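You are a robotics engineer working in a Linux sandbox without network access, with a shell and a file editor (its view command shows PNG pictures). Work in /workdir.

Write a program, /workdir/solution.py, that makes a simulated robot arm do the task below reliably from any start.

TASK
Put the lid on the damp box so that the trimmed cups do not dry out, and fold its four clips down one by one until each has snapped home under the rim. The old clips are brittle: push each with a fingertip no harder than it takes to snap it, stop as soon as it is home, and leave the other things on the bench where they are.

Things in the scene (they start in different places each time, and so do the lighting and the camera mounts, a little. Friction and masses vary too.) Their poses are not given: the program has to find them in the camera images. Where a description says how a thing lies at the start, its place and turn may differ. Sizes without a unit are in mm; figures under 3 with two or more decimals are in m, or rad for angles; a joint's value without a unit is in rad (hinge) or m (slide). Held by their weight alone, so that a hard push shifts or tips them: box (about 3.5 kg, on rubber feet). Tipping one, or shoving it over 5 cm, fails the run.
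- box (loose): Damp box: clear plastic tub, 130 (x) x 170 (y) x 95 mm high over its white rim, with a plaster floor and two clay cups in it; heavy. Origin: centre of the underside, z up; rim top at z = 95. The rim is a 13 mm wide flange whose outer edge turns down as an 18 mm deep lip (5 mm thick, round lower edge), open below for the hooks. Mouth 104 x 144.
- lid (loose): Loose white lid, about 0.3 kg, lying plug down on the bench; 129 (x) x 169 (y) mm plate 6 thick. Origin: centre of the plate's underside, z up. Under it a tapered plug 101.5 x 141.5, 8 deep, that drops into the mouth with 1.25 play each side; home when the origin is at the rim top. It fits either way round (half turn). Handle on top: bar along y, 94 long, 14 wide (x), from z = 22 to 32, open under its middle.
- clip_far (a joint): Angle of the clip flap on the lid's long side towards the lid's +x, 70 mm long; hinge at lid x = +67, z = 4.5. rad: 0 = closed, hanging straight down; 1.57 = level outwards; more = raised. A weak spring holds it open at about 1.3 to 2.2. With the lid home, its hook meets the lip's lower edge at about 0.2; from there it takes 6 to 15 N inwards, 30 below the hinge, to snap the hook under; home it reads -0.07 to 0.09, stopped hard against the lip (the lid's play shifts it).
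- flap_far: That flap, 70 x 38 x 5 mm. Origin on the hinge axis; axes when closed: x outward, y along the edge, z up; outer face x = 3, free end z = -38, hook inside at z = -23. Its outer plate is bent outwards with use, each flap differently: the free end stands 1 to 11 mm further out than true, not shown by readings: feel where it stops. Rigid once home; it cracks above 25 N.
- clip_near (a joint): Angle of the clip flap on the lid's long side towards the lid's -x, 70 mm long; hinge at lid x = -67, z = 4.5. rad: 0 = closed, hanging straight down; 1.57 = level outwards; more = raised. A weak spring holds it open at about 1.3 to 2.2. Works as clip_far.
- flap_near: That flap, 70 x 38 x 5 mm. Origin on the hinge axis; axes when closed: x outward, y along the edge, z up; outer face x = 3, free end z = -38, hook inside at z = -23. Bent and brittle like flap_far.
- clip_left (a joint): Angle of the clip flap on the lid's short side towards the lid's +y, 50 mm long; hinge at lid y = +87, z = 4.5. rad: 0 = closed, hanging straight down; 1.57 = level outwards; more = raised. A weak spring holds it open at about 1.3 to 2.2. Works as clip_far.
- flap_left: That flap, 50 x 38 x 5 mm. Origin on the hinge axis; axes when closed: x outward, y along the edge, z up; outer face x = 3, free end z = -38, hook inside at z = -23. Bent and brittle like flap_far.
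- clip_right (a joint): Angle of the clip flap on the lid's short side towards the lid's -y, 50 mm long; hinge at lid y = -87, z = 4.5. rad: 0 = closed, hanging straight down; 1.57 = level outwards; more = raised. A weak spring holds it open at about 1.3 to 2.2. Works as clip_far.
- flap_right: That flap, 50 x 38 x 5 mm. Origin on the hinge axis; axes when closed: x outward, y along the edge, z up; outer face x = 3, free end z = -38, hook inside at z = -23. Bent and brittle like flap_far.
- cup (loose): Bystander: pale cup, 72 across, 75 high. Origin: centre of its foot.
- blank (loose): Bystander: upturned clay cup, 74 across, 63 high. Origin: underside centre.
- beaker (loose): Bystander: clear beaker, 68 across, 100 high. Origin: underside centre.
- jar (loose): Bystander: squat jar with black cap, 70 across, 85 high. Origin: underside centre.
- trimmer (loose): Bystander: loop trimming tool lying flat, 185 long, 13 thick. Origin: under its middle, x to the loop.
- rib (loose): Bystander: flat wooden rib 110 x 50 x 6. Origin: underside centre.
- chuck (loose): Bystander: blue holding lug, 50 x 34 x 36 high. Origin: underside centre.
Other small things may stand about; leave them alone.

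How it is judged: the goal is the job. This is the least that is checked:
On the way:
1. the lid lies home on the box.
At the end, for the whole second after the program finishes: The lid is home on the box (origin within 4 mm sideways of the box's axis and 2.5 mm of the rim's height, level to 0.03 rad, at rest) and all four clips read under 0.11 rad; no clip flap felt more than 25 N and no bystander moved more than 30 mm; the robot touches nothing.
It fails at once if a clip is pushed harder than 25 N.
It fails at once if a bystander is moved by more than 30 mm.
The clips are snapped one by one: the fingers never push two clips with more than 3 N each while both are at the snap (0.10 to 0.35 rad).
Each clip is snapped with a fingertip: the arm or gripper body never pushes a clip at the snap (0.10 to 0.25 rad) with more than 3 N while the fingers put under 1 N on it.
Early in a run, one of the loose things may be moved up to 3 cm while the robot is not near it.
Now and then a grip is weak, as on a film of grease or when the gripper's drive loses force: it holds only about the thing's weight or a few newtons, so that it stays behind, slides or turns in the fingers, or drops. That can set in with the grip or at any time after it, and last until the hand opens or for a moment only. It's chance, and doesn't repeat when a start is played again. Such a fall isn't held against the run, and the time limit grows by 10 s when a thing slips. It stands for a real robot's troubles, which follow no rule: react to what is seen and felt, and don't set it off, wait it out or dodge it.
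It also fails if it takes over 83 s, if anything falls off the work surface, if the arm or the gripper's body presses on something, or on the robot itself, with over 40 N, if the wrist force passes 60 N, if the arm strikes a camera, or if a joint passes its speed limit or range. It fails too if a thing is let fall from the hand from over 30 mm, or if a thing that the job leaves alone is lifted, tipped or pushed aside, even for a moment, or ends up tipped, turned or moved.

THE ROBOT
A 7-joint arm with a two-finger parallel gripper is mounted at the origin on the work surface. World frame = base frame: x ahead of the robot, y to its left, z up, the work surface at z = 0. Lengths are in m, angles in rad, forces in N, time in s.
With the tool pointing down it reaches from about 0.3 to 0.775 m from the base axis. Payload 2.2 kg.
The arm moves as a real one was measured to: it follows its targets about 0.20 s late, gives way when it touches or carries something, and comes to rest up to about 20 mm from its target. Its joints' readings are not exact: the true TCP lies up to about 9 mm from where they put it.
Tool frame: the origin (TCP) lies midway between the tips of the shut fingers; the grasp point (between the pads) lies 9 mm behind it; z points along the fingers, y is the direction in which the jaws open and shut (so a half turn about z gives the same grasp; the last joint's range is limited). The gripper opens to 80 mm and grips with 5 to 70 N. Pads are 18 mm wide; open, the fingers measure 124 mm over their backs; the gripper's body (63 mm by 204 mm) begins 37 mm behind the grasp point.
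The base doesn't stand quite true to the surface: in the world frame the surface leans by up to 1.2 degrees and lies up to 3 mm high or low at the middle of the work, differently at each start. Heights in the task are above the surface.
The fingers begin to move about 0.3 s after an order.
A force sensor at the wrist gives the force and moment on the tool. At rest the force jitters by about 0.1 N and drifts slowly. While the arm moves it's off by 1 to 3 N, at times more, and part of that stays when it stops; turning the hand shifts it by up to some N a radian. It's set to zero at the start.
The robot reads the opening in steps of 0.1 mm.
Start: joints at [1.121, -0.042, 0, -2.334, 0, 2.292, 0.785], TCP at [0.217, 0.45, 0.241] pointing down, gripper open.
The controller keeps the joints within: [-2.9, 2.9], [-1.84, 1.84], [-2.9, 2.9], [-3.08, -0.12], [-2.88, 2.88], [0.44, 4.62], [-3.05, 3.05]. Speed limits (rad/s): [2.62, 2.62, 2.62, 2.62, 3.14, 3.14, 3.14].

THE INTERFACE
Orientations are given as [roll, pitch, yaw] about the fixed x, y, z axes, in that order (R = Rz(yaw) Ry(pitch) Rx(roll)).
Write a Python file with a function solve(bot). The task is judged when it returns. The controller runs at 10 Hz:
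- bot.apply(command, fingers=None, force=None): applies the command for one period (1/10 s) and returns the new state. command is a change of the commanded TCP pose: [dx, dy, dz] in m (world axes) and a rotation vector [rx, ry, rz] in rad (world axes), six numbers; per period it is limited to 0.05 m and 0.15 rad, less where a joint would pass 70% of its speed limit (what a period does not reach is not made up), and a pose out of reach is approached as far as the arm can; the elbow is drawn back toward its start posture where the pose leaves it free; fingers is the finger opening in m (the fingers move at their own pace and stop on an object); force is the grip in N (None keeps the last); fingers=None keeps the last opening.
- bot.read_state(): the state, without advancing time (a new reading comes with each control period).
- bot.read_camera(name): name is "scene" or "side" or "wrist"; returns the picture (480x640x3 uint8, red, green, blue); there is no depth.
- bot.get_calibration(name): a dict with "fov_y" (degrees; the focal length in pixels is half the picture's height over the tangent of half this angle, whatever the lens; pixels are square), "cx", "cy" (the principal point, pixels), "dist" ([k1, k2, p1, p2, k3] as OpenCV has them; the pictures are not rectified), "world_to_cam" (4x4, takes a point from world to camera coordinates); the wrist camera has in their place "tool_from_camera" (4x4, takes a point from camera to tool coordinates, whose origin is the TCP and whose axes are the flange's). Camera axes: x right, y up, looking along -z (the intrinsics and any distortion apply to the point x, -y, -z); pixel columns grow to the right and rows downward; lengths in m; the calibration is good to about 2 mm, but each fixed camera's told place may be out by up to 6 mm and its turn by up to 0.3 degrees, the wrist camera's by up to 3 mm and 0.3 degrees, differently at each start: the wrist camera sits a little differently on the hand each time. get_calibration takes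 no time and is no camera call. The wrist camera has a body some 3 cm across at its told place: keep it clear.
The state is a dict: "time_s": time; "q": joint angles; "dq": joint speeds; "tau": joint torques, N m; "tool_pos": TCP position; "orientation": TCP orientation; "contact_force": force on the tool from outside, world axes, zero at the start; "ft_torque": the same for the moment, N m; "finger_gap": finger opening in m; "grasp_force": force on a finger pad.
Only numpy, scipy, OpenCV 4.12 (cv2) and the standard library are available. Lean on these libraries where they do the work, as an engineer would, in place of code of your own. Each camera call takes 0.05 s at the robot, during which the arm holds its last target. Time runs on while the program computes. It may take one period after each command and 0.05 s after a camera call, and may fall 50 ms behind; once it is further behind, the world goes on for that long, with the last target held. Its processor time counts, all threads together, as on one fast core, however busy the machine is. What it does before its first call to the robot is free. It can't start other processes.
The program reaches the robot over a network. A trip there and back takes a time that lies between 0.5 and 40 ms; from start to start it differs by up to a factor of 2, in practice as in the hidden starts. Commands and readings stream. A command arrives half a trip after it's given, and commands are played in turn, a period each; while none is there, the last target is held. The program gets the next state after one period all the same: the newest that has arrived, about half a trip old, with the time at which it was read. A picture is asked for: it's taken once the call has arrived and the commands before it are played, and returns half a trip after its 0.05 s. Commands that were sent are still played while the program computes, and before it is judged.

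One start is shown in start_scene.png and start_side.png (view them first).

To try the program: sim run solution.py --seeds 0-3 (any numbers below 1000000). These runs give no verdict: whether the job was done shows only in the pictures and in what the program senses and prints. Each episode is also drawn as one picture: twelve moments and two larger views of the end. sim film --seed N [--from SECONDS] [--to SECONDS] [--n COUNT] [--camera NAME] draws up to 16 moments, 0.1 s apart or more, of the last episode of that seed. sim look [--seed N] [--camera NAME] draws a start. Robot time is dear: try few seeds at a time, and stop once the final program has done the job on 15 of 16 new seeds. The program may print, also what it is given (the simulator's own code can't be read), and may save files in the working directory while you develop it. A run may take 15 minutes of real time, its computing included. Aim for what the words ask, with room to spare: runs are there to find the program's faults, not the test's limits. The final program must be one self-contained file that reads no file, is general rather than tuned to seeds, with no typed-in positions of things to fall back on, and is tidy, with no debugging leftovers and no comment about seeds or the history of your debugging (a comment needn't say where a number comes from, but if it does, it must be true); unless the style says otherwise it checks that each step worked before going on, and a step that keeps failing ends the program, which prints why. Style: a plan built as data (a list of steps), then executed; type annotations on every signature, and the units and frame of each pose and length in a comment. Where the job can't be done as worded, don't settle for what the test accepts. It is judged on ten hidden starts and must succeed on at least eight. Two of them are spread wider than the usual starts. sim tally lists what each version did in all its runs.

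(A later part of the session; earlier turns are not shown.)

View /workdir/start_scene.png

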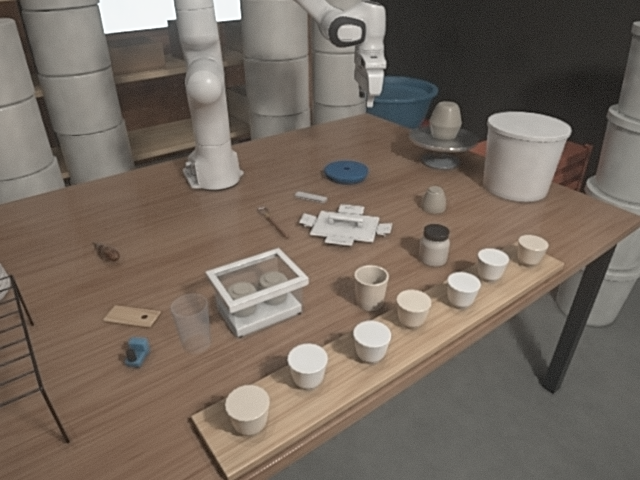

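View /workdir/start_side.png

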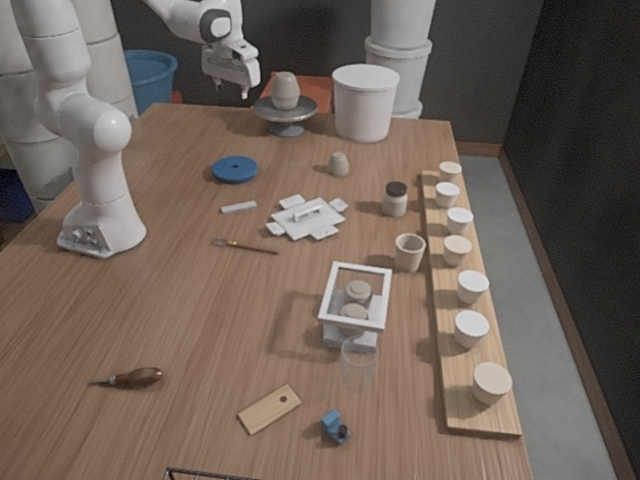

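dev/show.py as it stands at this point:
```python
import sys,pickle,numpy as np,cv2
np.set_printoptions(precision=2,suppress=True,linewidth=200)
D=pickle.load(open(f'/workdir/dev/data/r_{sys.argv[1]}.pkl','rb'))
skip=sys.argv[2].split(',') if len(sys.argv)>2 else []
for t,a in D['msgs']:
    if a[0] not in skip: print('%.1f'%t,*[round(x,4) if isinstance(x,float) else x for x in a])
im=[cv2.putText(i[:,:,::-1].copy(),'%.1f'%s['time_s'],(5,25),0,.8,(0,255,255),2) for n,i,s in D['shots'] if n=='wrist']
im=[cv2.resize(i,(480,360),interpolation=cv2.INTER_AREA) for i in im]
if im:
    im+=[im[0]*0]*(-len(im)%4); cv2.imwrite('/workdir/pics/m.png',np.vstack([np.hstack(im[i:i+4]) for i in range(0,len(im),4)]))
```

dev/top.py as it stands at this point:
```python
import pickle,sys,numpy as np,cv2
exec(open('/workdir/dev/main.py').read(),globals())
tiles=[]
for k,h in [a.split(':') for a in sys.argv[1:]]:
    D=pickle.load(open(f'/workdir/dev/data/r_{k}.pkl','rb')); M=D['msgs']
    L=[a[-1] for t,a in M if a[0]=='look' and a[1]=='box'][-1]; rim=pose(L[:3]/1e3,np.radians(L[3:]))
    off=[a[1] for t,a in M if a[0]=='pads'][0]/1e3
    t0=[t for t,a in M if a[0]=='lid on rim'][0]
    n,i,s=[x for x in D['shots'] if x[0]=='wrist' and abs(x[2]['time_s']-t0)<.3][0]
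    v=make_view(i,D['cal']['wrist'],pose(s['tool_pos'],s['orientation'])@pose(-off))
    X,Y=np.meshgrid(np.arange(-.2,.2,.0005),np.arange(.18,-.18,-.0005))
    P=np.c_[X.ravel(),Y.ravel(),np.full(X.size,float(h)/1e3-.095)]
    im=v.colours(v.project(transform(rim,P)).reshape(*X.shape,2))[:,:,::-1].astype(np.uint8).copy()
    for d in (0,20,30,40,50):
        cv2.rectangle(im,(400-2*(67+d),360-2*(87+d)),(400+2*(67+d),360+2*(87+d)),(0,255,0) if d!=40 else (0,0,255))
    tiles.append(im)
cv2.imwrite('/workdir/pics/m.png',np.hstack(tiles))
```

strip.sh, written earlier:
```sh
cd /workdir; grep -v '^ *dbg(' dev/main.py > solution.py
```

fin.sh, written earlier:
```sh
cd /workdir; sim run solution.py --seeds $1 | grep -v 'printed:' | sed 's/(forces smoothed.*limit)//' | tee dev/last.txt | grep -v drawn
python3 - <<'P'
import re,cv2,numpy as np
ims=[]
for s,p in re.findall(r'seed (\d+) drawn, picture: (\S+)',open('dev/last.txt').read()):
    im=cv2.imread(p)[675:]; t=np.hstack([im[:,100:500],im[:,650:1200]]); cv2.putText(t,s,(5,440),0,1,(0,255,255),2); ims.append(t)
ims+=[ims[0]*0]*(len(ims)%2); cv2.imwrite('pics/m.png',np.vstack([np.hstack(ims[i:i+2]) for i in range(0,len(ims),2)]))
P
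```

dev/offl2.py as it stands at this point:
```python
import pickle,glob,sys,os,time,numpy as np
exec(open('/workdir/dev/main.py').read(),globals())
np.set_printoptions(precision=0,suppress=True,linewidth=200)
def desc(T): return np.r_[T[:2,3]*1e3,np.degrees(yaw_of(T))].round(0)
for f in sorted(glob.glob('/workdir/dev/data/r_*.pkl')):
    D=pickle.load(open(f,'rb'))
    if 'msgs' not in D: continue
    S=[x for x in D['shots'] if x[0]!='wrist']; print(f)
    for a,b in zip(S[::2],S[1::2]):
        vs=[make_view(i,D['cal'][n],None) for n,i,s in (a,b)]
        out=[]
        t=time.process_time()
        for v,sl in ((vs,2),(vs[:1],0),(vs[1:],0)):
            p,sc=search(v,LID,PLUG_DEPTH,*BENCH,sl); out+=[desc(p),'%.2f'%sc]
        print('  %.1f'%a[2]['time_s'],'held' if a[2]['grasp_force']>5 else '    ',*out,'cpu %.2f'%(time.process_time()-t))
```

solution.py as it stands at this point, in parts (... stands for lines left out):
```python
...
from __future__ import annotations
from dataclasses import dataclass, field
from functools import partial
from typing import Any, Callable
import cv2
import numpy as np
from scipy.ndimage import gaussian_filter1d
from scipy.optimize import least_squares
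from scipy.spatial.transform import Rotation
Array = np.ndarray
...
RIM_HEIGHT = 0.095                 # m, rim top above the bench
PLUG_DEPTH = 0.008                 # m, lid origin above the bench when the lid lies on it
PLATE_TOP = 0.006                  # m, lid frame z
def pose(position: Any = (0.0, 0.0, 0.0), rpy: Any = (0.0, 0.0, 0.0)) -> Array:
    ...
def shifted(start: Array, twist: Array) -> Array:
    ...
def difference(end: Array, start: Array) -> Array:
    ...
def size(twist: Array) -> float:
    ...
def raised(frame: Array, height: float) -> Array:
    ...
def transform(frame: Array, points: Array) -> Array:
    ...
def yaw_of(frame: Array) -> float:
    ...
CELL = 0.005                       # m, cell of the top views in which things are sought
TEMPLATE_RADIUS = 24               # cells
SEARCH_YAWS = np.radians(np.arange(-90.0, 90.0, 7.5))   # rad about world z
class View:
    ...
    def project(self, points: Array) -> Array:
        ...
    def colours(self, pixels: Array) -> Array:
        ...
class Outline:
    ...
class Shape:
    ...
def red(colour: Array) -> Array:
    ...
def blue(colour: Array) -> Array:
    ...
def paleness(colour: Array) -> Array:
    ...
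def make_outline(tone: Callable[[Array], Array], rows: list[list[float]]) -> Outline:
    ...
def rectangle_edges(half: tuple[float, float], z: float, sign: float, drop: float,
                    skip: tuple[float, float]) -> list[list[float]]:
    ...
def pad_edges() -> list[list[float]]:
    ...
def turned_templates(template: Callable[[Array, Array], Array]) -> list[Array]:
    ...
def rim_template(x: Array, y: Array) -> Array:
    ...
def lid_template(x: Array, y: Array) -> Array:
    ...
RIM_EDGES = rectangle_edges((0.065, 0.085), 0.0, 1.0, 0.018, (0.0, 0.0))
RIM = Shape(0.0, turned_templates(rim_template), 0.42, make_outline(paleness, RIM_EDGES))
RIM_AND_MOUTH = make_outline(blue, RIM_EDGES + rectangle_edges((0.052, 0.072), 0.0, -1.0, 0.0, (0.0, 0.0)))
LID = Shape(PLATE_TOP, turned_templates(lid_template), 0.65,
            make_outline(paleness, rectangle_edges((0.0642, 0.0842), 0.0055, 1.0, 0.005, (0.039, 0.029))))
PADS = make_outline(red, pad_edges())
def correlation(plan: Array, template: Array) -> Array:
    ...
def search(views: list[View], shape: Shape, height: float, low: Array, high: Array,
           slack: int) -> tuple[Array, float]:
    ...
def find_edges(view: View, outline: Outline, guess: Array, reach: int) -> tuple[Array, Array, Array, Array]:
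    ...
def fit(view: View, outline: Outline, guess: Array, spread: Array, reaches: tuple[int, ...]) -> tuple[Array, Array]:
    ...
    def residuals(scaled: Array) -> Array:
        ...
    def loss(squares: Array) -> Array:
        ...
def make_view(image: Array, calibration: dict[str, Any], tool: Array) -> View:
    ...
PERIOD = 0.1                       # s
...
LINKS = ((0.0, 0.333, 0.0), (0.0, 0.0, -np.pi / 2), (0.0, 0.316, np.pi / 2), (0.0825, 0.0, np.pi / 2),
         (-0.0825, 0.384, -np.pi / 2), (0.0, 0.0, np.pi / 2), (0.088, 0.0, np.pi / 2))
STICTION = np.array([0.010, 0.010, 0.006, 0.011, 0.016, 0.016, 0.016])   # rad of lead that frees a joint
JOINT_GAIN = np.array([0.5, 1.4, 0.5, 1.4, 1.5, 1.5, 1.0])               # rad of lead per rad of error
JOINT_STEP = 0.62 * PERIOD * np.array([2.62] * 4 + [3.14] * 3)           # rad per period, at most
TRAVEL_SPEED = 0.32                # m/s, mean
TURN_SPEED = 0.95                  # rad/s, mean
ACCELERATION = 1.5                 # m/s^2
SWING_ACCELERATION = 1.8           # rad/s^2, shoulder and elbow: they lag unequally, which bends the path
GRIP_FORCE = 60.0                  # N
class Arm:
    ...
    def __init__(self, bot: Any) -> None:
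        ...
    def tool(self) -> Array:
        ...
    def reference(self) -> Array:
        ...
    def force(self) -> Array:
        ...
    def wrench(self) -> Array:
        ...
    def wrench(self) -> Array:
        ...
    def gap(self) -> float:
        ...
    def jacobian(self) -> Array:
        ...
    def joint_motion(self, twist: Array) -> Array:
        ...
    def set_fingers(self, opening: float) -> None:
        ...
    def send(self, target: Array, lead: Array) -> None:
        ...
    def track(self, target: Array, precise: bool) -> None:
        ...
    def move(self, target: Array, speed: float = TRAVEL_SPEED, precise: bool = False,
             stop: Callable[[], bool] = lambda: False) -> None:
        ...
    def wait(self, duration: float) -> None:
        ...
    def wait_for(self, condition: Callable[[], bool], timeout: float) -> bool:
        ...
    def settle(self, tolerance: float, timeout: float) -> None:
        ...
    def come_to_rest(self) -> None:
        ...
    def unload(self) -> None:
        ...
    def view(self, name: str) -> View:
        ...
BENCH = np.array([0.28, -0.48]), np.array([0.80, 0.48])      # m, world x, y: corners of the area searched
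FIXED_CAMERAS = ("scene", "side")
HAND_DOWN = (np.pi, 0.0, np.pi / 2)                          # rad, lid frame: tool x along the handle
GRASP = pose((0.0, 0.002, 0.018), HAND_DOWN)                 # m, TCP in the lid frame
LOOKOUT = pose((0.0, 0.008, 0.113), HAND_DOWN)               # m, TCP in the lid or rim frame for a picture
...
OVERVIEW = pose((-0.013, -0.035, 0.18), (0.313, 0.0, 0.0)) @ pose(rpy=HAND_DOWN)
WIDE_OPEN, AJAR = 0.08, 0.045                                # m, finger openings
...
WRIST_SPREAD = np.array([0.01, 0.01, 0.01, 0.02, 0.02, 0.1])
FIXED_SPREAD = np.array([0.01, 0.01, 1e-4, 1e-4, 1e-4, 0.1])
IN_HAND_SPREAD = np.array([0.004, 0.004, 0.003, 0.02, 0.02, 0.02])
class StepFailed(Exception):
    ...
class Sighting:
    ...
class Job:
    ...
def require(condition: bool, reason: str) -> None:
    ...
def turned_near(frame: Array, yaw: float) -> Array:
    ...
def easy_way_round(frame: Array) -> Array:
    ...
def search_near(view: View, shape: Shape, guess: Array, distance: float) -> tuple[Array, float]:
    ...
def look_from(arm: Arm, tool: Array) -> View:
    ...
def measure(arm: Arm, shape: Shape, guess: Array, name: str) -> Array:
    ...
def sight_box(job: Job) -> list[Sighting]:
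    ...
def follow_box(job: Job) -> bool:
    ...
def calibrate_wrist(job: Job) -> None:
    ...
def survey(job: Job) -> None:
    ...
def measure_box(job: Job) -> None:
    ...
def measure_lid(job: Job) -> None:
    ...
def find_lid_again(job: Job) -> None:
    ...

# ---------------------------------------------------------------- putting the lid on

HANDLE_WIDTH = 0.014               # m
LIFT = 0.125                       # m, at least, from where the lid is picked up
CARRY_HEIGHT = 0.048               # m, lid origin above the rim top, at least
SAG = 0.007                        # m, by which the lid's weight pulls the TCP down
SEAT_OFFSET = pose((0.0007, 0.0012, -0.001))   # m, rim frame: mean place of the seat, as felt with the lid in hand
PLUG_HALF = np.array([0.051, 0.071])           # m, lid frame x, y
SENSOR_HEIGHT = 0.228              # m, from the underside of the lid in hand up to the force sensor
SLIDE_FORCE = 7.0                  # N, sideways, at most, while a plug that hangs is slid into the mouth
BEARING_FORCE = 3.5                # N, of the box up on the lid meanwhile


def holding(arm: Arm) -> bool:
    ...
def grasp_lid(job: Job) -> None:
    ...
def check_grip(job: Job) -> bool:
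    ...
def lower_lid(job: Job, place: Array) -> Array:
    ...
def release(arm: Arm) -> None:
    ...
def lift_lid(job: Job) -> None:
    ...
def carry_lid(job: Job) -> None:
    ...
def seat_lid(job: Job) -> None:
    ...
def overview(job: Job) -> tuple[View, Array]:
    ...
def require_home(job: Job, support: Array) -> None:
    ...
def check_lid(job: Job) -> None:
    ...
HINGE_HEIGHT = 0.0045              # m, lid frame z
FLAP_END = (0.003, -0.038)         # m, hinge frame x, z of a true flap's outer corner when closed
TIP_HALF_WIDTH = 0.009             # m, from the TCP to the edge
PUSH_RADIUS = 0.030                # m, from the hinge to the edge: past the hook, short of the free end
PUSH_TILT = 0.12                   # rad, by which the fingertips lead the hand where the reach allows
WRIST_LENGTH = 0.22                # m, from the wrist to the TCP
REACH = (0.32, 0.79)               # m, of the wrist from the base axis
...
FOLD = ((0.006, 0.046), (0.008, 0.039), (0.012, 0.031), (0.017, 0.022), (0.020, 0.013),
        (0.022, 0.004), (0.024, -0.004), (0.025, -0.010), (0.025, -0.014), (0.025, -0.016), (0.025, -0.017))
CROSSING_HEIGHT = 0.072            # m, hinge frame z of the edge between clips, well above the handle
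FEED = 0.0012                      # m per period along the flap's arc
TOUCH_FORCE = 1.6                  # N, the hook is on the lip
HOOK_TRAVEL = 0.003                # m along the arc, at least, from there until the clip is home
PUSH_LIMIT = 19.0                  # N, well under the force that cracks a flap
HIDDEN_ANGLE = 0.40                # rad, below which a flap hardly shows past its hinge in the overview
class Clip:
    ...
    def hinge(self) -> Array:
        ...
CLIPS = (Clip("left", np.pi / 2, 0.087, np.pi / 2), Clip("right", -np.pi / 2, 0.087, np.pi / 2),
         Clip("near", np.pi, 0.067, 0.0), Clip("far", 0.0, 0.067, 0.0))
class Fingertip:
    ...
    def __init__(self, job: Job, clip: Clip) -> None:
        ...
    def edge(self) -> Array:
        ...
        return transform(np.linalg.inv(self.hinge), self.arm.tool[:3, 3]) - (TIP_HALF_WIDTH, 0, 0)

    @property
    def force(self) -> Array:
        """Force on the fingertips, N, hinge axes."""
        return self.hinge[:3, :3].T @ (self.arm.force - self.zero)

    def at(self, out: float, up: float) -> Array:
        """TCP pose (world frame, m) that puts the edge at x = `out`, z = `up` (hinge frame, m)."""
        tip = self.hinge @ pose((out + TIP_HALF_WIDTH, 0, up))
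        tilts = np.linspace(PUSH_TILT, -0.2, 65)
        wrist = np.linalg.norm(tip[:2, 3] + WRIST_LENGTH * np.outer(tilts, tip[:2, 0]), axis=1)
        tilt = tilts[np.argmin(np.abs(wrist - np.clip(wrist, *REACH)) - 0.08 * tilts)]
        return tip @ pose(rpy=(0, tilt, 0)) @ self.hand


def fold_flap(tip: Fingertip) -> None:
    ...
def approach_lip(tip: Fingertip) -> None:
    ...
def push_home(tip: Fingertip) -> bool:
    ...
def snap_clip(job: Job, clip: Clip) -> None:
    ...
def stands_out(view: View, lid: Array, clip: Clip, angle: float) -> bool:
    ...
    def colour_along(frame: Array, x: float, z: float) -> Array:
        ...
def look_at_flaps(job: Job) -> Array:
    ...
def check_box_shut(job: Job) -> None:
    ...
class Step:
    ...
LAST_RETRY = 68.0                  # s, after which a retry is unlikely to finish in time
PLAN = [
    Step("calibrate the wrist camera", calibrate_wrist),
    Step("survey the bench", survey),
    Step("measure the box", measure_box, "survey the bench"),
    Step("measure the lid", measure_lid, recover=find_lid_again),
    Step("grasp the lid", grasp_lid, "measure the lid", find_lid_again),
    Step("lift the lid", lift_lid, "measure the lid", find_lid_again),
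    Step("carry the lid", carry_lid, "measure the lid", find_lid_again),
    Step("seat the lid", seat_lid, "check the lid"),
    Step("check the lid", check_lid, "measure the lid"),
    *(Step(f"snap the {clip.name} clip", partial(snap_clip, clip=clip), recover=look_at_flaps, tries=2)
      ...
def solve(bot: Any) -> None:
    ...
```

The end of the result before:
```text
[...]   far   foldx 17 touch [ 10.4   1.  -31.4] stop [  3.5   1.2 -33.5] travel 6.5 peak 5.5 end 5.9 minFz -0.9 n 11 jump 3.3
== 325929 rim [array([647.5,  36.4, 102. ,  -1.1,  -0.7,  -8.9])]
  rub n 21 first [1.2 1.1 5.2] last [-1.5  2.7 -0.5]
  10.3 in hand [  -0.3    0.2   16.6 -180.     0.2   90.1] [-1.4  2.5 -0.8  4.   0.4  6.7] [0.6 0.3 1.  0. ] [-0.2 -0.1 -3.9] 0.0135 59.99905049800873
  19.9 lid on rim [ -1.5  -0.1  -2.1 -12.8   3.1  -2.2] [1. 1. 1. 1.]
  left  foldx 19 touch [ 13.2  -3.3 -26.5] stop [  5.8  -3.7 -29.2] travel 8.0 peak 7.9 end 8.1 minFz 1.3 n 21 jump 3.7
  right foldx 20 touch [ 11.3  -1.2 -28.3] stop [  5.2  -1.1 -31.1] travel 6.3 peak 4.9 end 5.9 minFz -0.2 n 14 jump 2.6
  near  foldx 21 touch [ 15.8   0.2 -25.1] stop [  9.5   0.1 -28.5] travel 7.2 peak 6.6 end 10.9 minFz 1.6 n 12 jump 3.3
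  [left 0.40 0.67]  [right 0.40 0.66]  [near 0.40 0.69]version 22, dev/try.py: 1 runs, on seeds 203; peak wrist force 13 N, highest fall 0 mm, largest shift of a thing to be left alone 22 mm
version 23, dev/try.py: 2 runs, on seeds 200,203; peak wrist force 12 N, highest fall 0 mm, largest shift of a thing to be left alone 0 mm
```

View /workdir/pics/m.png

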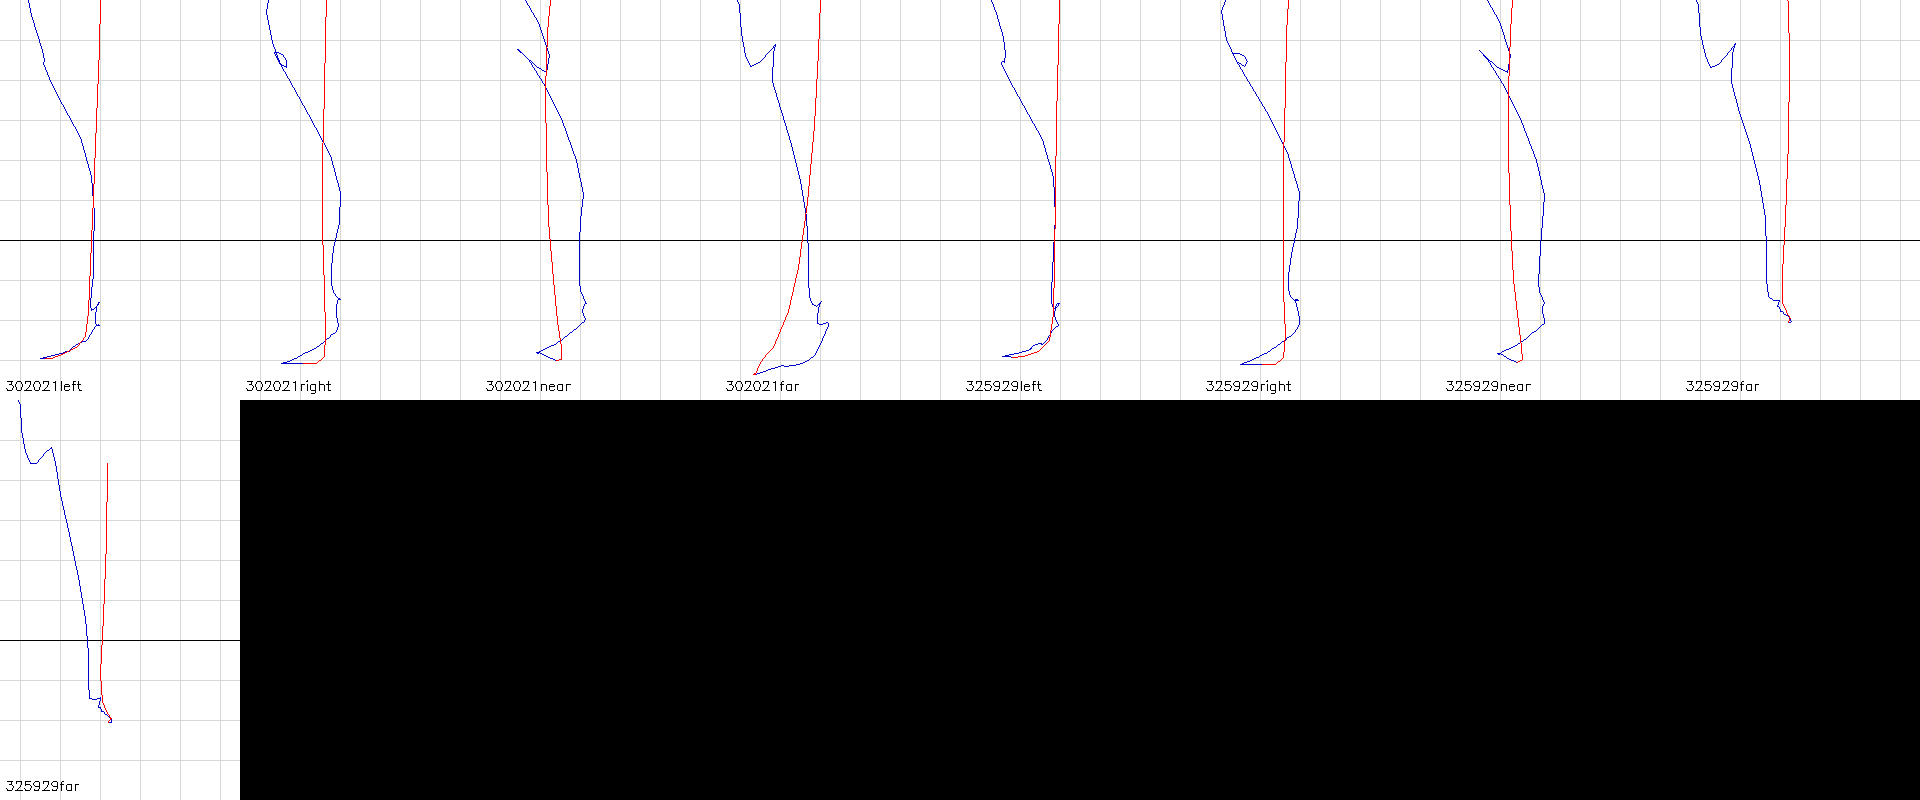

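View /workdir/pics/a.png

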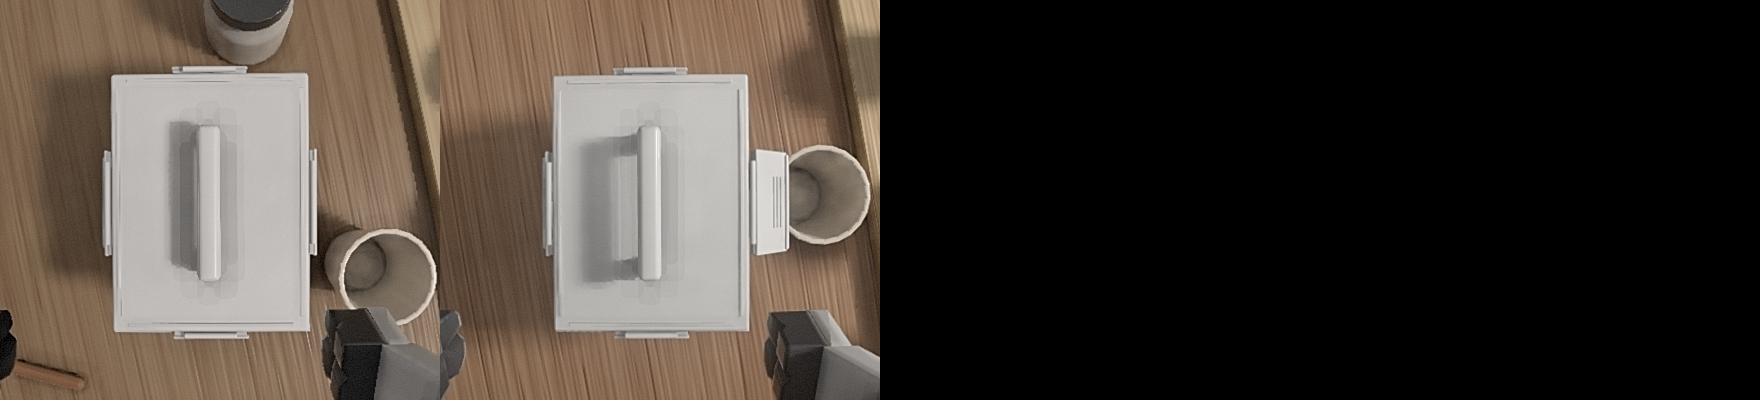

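```bash
cd /workdir && sed -i 's/SEAT_OFFSET = pose((0.0007,/SEAT_OFFSET = pose((0.0003,/' dev/main.py && bash dev/strip.sh && grep -c dbg solution.py; awk 'length>118' solution.py; bash dev/fin.sh 300-303
```

View /workdir/pics/m.png

```text
0
seed 300: ran (54.85 s, 0.92 s of it while the program computed)
  peaks : {'wrist_N': 7.69, 'joint_speed': 0.52}
    Done after 53.5 s: the lid is home and all four clips snapped.
seed 301: ran (60.26 s, 0.9 s of it while the program computed)
  peaks : {'wrist_N': 9.28, 'joint_speed': 0.49}
    49.6 s: could not snap the far clip: something stands in the flap's way.
    58.9 s: could not snap the far clip: something stands in the flap's way.
    Giving up.
seed 302: ran (60.08 s, 1.24 s of it while the program computed)
  peaks : {'wrist_N': 8.94, 'joint_speed': 0.5}
    The box has been moved.
    Done after 58.8 s: the lid is home and all four clips snapped.
seed 303: ran (55.59 s, 1.15 s of it while the program computed)
  peaks : {'wrist_N': 8.14, 'joint_speed': 0.57}
    The box has been moved.
    Done after 54.3 s: the lid is home and all four clips snapped.
4 run
```

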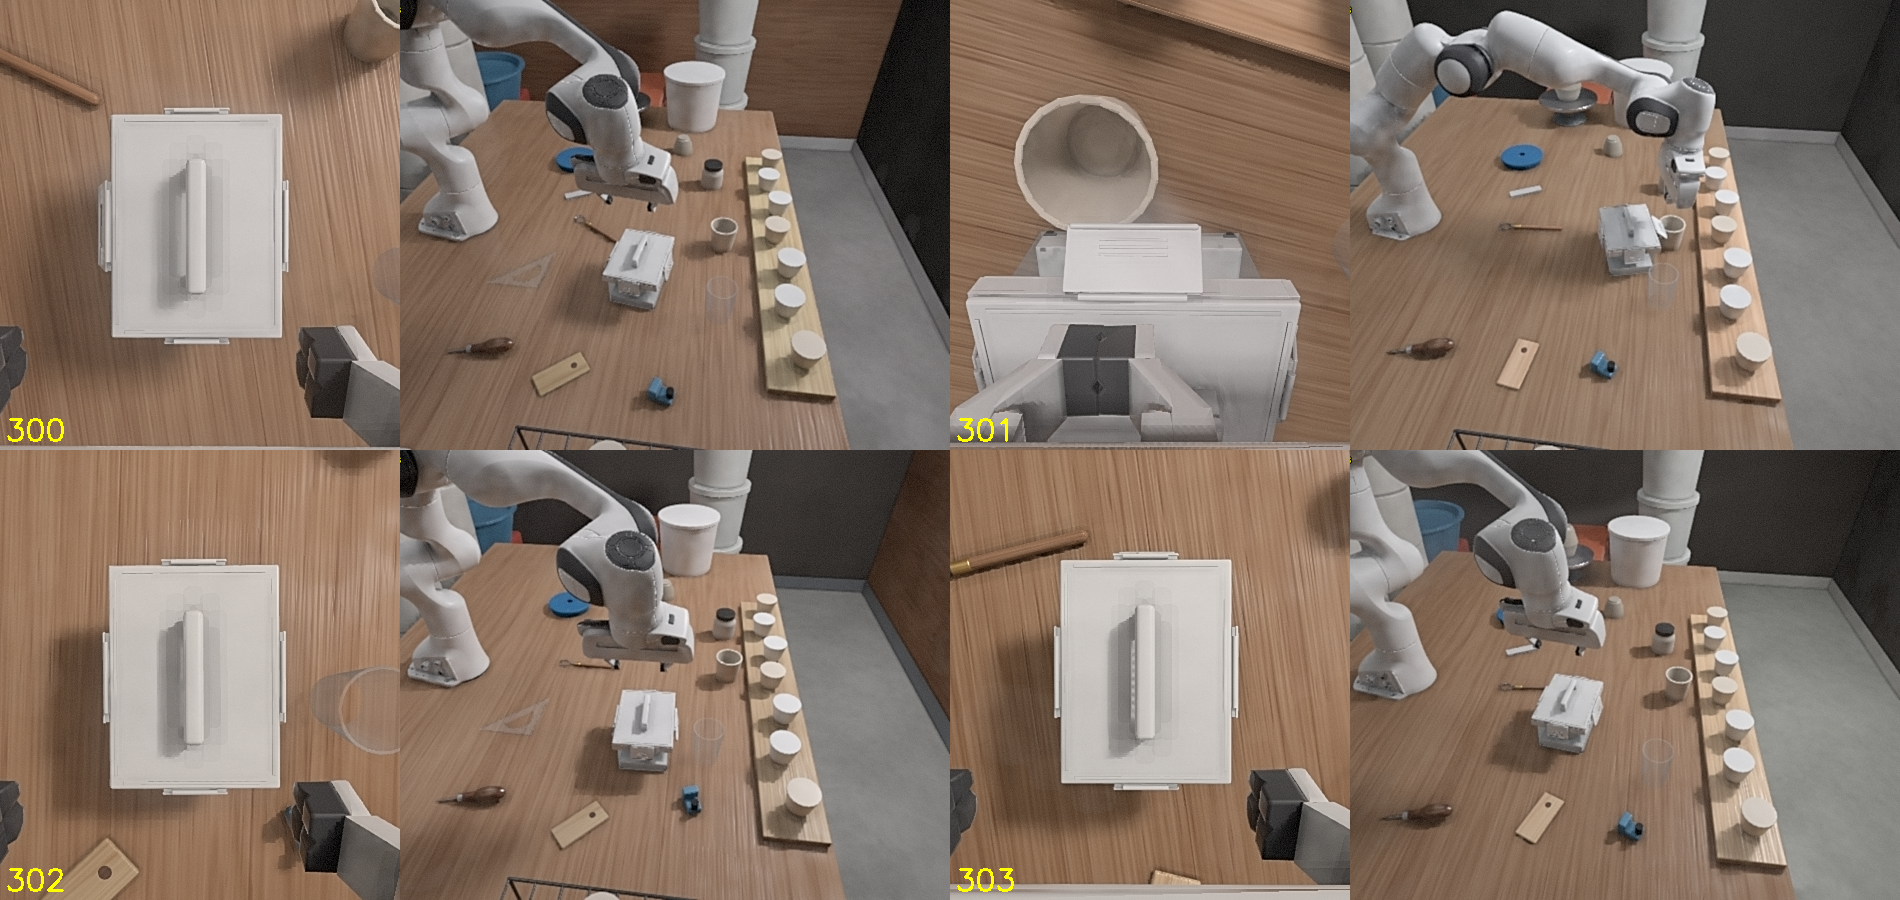

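```bash
cd /workdir && cat dev/main.py dev/rec.py > dev/try.py; echo "PLAN[9:]=[Step('far',partial(snap_clip,clip=CLIPS[3]),tries=1)]" >> dev/try.py; sim run dev/try.py --seeds 301 | tee dev/last.txt; k=$(awk '$1=="key"{print $2}' dev/last.txt); python3 dev/show.py $k sight,seat,rub | cut -c1-130; python3 dev/top.py $k:75 302021:75
```

View /workdir/pics/m.png

```text
seed 301: ran (26.46 s, 0.88 s of it while the program computed)
  peaks (forces smoothed over 0.04 s; joint_speed as a share of its limit): {'wrist_N': 8.6, 'joint_speed': 0.49}
  printed:
    25.1 s: could not far: something stands in the flap's way.
    Giving up.
    key 328555 t 25.1417
seed 301 drawn, picture: /workdir/pics/film_57_301.png
1 run
0.0 pads [-1.11 -0.77  0.63] [1.  1.  1.  0.7 0.  0.8]
0.0 survey [640. -70.  95.   0.   0.  15.] 0.7929 [585. 245.   8.   0.   0.  30.] 0.8801
3.7 look box 0.807 [1. 1. 1. 1.] [638.  -77.7  96.3  -0.6   1.2  15.1]
3.7 follow [-0.07 -0.04  0.   -0.   -0.    1.56] 0.8564 0.8691
6.3 look lid 0.8684 [1. 1. 1. 1.] [573.4 252.9   9.2  -0.4   0.7  32. ]
8.2 settle 6 [ 0.08  0.63  0.66 -1.6  -5.29  4.96]
9.0 grasp 0.0135 59.9825 [-0.75 -0.81  0.6 ]
10.4 in hand [  0.2   0.1  17.8 179.8  -0.1  89.8] [-1.4   1.49 -0.77 -2.14  5.41 -1.67] [0.6  0.33 1.   0.  ] [ 0.4  -0.13 -3.15]
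10.4 follow [ 0.04 -0.07 -0.   -0.   -0.   -0.49] 0.8564 0.8486
12.9 in hand [  0.2   0.1  17.8 179.9  -0.   89.8] [-0.05  0.03 -0.02  1.33 -1.23  0.3 ] [0.62 0.31 1.   0.  ] [ 0.06 -0.08 -3.05]
18.5 lid on rim [-2.44 -3.24 -2.65 -4.69  1.31 -2.75] [1. 1. 1. 1.]
18.5 clip far
21.1 settle 2 [ 2.38 -1.7   1.55 -1.79 -9.04 -1.25]
21.2 fold [ 6.11  2.24 46.56] [0.75 0.28 0.44]
21.3 fold [ 7.99  1.85 47.44] [ 1.06 -0.07  1.43]
21.4 fold [ 9.41  1.72 43.55] [0.31 0.19 1.14]
21.5 fold [11.2   1.77 35.7 ] [ 0.76 -0.06  0.65]
21.6 fold [13.47  1.68 25.68] [0.69 0.17 0.43]
21.7 fold [15.49  1.48 15.02] [0.76 0.24 1.03]
21.8 fold [17.04  1.38  4.99] [ 0.74 -0.48  0.64]
21.9 fold [17.49  1.63 -3.5 ] [ 0.67 -0.27  1.22]
22.0 fold [17.48  1.86 -9.77] [1.24 0.04 0.91]
22.1 fold [ 18.15   1.63 -13.07] [ 1.15 -0.2   2.4 ]
22.4 settle 2 [ 0.07 -0.64 -2.73 -0.38 -1.43 -2.28]
22.5 near [ 20.02   0.66 -14.39] [-0.13 -0.13  0.46]
22.6 near [ 19.98   0.65 -14.49] [ 0.03 -0.36  0.74]
22.7 near [ 19.92   0.65 -14.68] [ 0.11 -0.11  1.74]
22.8 near [ 20.05   0.59 -15.04] [ 0.22 -0.08  2.79]
22.9 near [ 20.32   0.55 -15.47] [ 0.11 -0.03  3.06]
23.0 near [ 20.51   0.49 -15.77] [ 0.18 -0.15  3.47]
23.1 near [ 20.53   0.47 -16.04] [0.18 0.04 4.47]
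23.2 near [ 20.57   0.46 -16.18] [ 0.31 -0.19  4.93]
23.3 near [ 20.75   0.38 -16.6 ] [0.45 0.06 5.68]
23.4 near [ 21.19   0.22 -16.9 ] [0.34 0.24 5.  ]
23.5 near [ 21.53   0.02 -17.25] [0.48 0.53 5.34]
23.6 near [ 21.88  -0.14 -17.54] [0.54 0.35 4.96]
23.7 near [ 22.35  -0.44 -17.87] [0.61 0.65 4.6 ]
23.8 near [ 22.83  -0.86 -18.3 ] [0.56 0.95 4.51]
23.9 near [ 23.05  -1.26 -18.88] [0.72 0.92 5.45]
24.0 near [ 22.91  -1.89 -19.49] [1.06 0.46 6.5 ]
24.1 near [ 22.36  -2.4  -19.94] [1.82 1.08 7.16]
```

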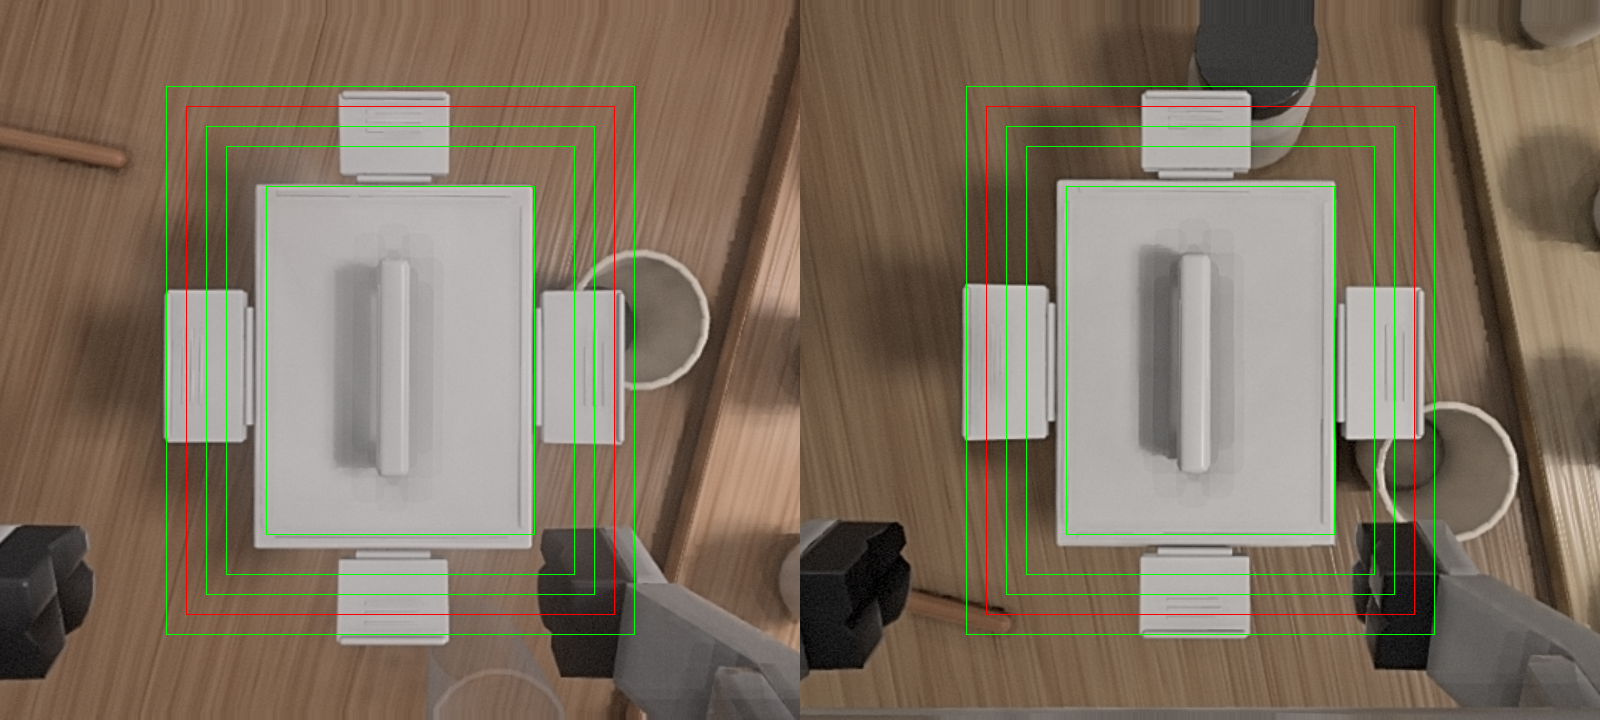

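```bash
cd /workdir && time sim look --seed 500 --camera side; python3 -c "
import cv2,glob,os
f=max(glob.glob('/workdir/pics/*.png'),key=os.path.getmtime); print(f,cv2.imread(f).shape)"
```

```text
picture: /workdir/pics/look_10.png
/workdir/pics/look_10.png (480, 640, 3)

real	0m8.149s
user	0m0.084s
sys	0m0.028s
```

```bash
cd /workdir && mkdir -p dev/looks && for s in $(seq 500 547); do p=$(sim look --seed $s --camera side | awk '{print $2}'); mv $p dev/looks/$s.png; done; cat > dev/freq.py <<'E'
import pickle,glob,numpy as np,cv2
exec(open('/workdir/dev/main.py').read(),globals())
cal=pickle.load(open('/workdir/dev/data/r_328555.pkl','rb'))['cal']['side']
T=[]
for f in sorted(glob.glob('/workdir/dev/looks/*.png')):
    im=cv2.imread(f); v=make_view(im[:,:,::-1],cal,None); r,sc=search([v],RIM,.095,*BENCH,0)
    c=v.project(r[None,:3,3])[0]; t=cv2.resize(cv2.getRectSubPix(im,(200,160),(float(c[0]+20),float(c[1]+15))),(240,192),interpolation=cv2.INTER_CUBIC)
    cv2.putText(t,'%s %d %d %d'%(f[-7:-4],r[0,3]*1e3,r[1,3]*1e3,np.degrees(yaw_of(r))),(2,14),0,.5,(0,255,255)); T.append((r[0,3],t))
T=[t for _,t in sorted(T,key=lambda e:-e[0])]
cv2.imwrite('/workdir/pics/m.png',np.vstack([np.hstack(T[i:i+8]) for i in range(0,48,8)]))
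E
python3 dev/freq.py
```

View /workdir/pics/m.png

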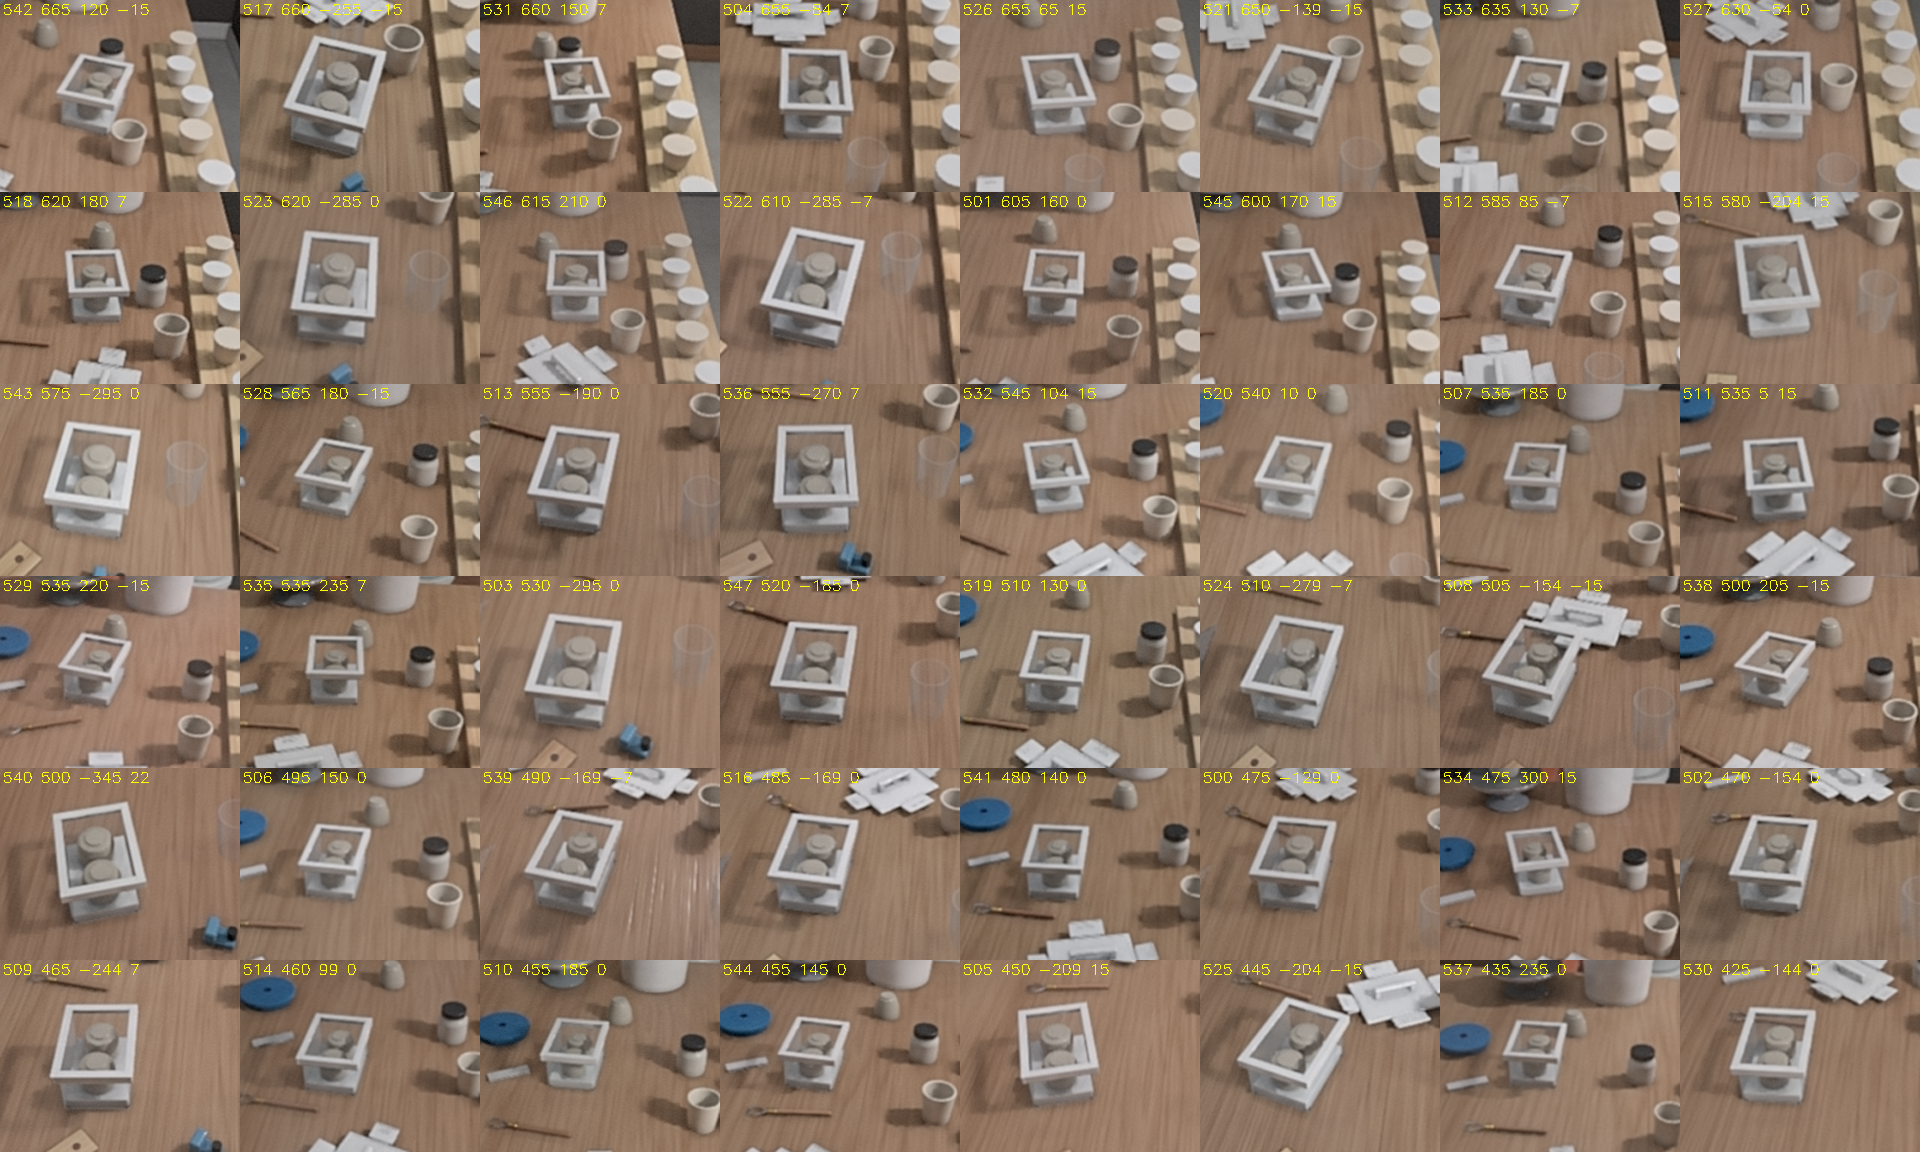

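```bash
cd /workdir && cp dev/main.py dev/main_v4.py && python3 - <<'E'
s=open('dev/main.py').read()
def rep(a,b):
    global s
    assert s.count(a)==1,(a,s.count(a)); s=s.replace(a,b)
rep('''    def at(self, out: float, up: float) -> Array:
        """TCP pose (world frame, m) that puts the edge at x = `out`, z = `up` (hinge frame, m)."""
        tip = self.hinge @ pose((out + TIP_HALF_WIDTH, 0, up))''','''    def at(self, out: float, up: float, along: float = 0.0) -> Array:
        """TCP pose (world frame, m) that puts the edge at x = `out`, y = `along`, z = `up` (hinge frame, m)."""
        tip = self.hinge @ pose((out + TIP_HALF_WIDTH, along, up))''')
open('dev/main.py','w').write(s)
E
cat dev/main.py dev/rec.py > dev/try.py; cat >> dev/try.py <<'E'
def shove(job):
    arm=job.arm; tip=Fingertip(job,CLIPS[3]); arm.set_fingers(0.0)
    arm.move(tip.at(0.006,CROSSING_HEIGHT))
    for along in (0.072,-0.056):
        arm.move(tip.at(0.008,0.04,along),precise=True)
        dbg('over',tip.edge*1e3)
        arm.move(tip.at(0.006,-0.015,along),0.07,True,stop=lambda: tip.force[2]>6)
        dbg('down',tip.edge*1e3,tip.force)
        tip.zero=arm.force
        for i in range(40):
            dbg('shove',tip.edge*1e3,tip.force,np.degrees(arm.state['orientation']))
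            if tip.edge[0]<-0.022 or np.linalg.norm(tip.force)>24: break
            step=np.array([-0.004,0,0])+0.0004*tip.force*(0,1,0)
            arm.send(shifted(arm.reference,np.r_[tip.hinge[:3,:3]@step,0,0,0]),arm.lead)
        arm.view('side')
        arm.unload()
        for i in range(2): arm.wait(.1); dbg('after',tip.edge*1e3,tip.force)
        o,a,u=tip.edge
        arm.move(tip.at(o+0.012,u+0.004,a)); arm.move(tip.at(o+0.012,0.04,a))
        dbg('up',tip.edge*1e3,tip.force)
    arm.move(tip.at(0.0,CROSSING_HEIGHT))
    view=look_from(arm,job.rim@pose((-.02,0,0))@OVERVIEW)
    r,sc=search_near(view,LID,job.lid,.05); f,su=fit(view,LID.outline,r,WRIST_SPREAD,(20,8,3,2))
    dbg('moved',desc(np.linalg.inv(job.lid)@f),sc,su)
PLAN[9:]=[Step('shove',shove,tries=1)]
E
sim run dev/try.py --seeds 301 | tee dev/last.txt; k=$(awk '$1=="key"{print $2}' dev/last.txt); python3 dev/show.py $k sight,seat,rub | awk '$1>18' | cut -c1-130; sim tally | tail -2
```

```text
seed 301: ran (34.87 s, 0.88 s of it while the program computed)
  peaks (forces smoothed over 0.04 s; joint_speed as a share of its limit): {'wrist_N': 16.08, 'joint_speed': 0.49}
  printed:
    Done after 33.5 s: the lid is home and all four clips snapped.
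    key 328555 t 33.4
seed 301 drawn, picture: /workdir/pics/film_58_301.png
1 run
18.3 lid on rim [-2.98 -3.22 -2.56 -6.91  1.28 -3.03] [1. 1. 1. 1.]
21.0 over [15.32 67.24 45.62]
21.8 down [  1.36  73.65 -14.14] [-0.23  0.79 -0.23]
21.8 shove [  1.36  73.65 -14.14] [0. 0. 0.] [179.69   9.02  15.26]
21.9 shove [  2.59  72.62 -19.56] [ 0.08 -0.19 -0.75] [179.45   8.68  15.24]
22.0 shove [  4.16  71.14 -19.32] [ 0.34 -0.45  0.81] [179.27   8.24  15.19]
22.1 shove [  4.88  69.59 -19.  ] [ 0.55 -0.3   0.6 ] [179.17   7.98  15.14]
22.2 shove [  4.35  68.33 -19.32] [ 0.53 -0.7   0.41] [179.11   7.86  15.1 ]
22.3 shove [  2.25  67.49 -20.04] [ 0.22 -0.    0.16] [179.08   7.82  15.06]
22.4 shove [ -0.76  66.97 -20.57] [ 3.35  0.24 -0.04] [179.07   7.81  15.02]
22.5 shove [ -0.78  67.03 -20.41] [ 5.64 -0.36 -1.05] [179.01   7.17  15.04]
22.6 shove [ -0.82  67.09 -20.32] [ 7.89 -0.65 -2.05] [178.91   6.59  15.07]
22.7 shove [ -0.88  67.12 -20.29] [10.12 -1.04 -2.69] [178.83   6.02  15.09]
22.8 shove [ -0.92  67.14 -20.23] [12.55 -0.73 -2.99] [178.76   5.45  15.1 ]
22.9 shove [ -0.96  67.13 -20.19] [14.82 -1.14 -3.46] [178.69   4.9   15.11]
23.0 shove [ -1.81  67.49 -20.18] [14.83 -0.6  -3.61] [178.68   4.53  15.12]
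23.1 shove [ -3.78  68.33 -20.19] [15.46  0.72 -3.8 ] [178.7    4.36  15.17]
23.2 shove [ -6.36  69.5  -20.16] [15.41  0.63 -3.54] [178.73   4.28  15.25]
23.3 shove [ -9.47  70.84 -20.2 ] [15.49  1.22 -3.55] [178.79   4.27  15.31]
23.4 shove [-12.92  72.2  -20.21] [15.56  1.63 -3.33] [178.85   4.29  15.35]
23.5 shove [-16.58  73.62 -20.23] [15.66  2.06 -3.89] [178.92   4.32  15.4 ]
23.6 shove [-20.4   75.03 -20.28] [15.97  2.7  -4.13] [178.99   4.37  15.45]
23.7 shove [-24.35  76.39 -20.32] [15.41  2.57 -4.05] [179.05   4.42  15.49]
23.9 after [-31.17  79.43 -20.25] [ 2.37 -1.1  -0.77]
24.0 after [-30.92  80.19 -20.29] [ 0.53 -0.65  0.2 ]
25.2 up [-17.37  81.74  14.14] [ 0.08 -0.71  0.57]
26.3 over [ -7.08 -43.78  38.3 ]
27.1 down [  7.19 -52.03  -6.85] [ 0.24 -0.24  0.09]
27.1 shove [  7.19 -52.03  -6.85] [0. 0. 0.] [179.45   8.17  14.99]
27.2 shove [  6.13 -52.21 -15.08] [-0.68  0.14 -0.31] [179.52   8.37  14.98]
27.3 shove [  5.59 -52.59 -19.24] [ 0.05 -0.07 -0.01] [179.53   8.44  14.95]
27.4 shove [  5.5  -53.53 -20.31] [-0.18  0.43  0.6 ] [179.48   8.29  14.88]
27.5 shove [  4.96 -54.72 -21.84] [ 0.01 -0.11  0.5 ] [179.42   8.11  14.79]
27.6 shove [  3.02 -55.6  -23.71] [ 0.39 -0.32  0.24] [179.4    8.03  14.68]
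27.7 shove [  0.21 -56.11 -24.89] [0.04 0.08 0.08] [179.41   7.99  14.57]
27.8 shove [ -3.01 -56.36 -25.1 ] [-0.13  0.15  0.19] [179.43   7.96  14.46]
27.9 shove [ -6.49 -56.46 -24.8 ] [-0.03 -0.37  0.96] [179.45   7.94  14.38]
28.0 shove [ -9.5  -56.59 -24.38] [ 5.15  0.63 -2.97] [179.43   7.78  14.37]
28.1 shove [ -9.5  -56.57 -24.42] [ 6.65 -0.   -1.61] [179.22   7.12  14.49]
28.2 shove [ -9.58 -56.54 -24.41] [ 9.19 -0.59 -1.87] [179.02   6.53  14.61]
28.3 shove [ -9.63 -56.53 -24.4 ] [11.68 -0.92 -2.64] [178.83   5.96  14.73]
28.4 shove [ -9.72 -56.54 -24.38] [13.93 -1.39 -3.24] [178.65   5.43  14.86]
28.5 shove [-10.03 -56.63 -24.34] [14.83 -2.48 -3.57] [178.49   4.95  14.98]
28.6 shove [-11.82 -57.4  -24.36] [14.86 -2.84 -3.47] [178.41   4.69  15.04]
28.7 shove [-15.12 -58.82 -24.43] [14.32 -2.83 -3.67] [178.42   4.62  15.04]
28.8 shove [-19.2  -60.51 -24.5 ] [14.23 -2.7  -3.64] [178.44   4.66  15.01]
28.9 shove [-23.51 -62.19 -24.6 ] [13.96 -3.02 -3.15] [178.47   4.71  14.99]
29.2 after [-30.33 -64.39 -24.69] [ 1.46 -1.11  0.26]
29.3 after [-29.49 -62.46 -24.87] [-0.09  0.56  0.28]
30.6 up [-16.46 -62.05  12.98] [-0.03  0.35  0.21]
33.4 moved [-32.4   0.8  -0.3   0.2   0.1   3.6] 0.8635 [1. 1. 1. 1.]
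version 25, dev/try.py: 1 runs, on seeds 301; peak wrist force 9 N, highest fall 0 mm, largest shift of a thing to be left alone 0 mm
version 26, dev/try.py: 1 runs, on seeds 301; peak wrist force 16 N, highest fall 0 mm, largest shift of a thing to be left alone 0 mm
```

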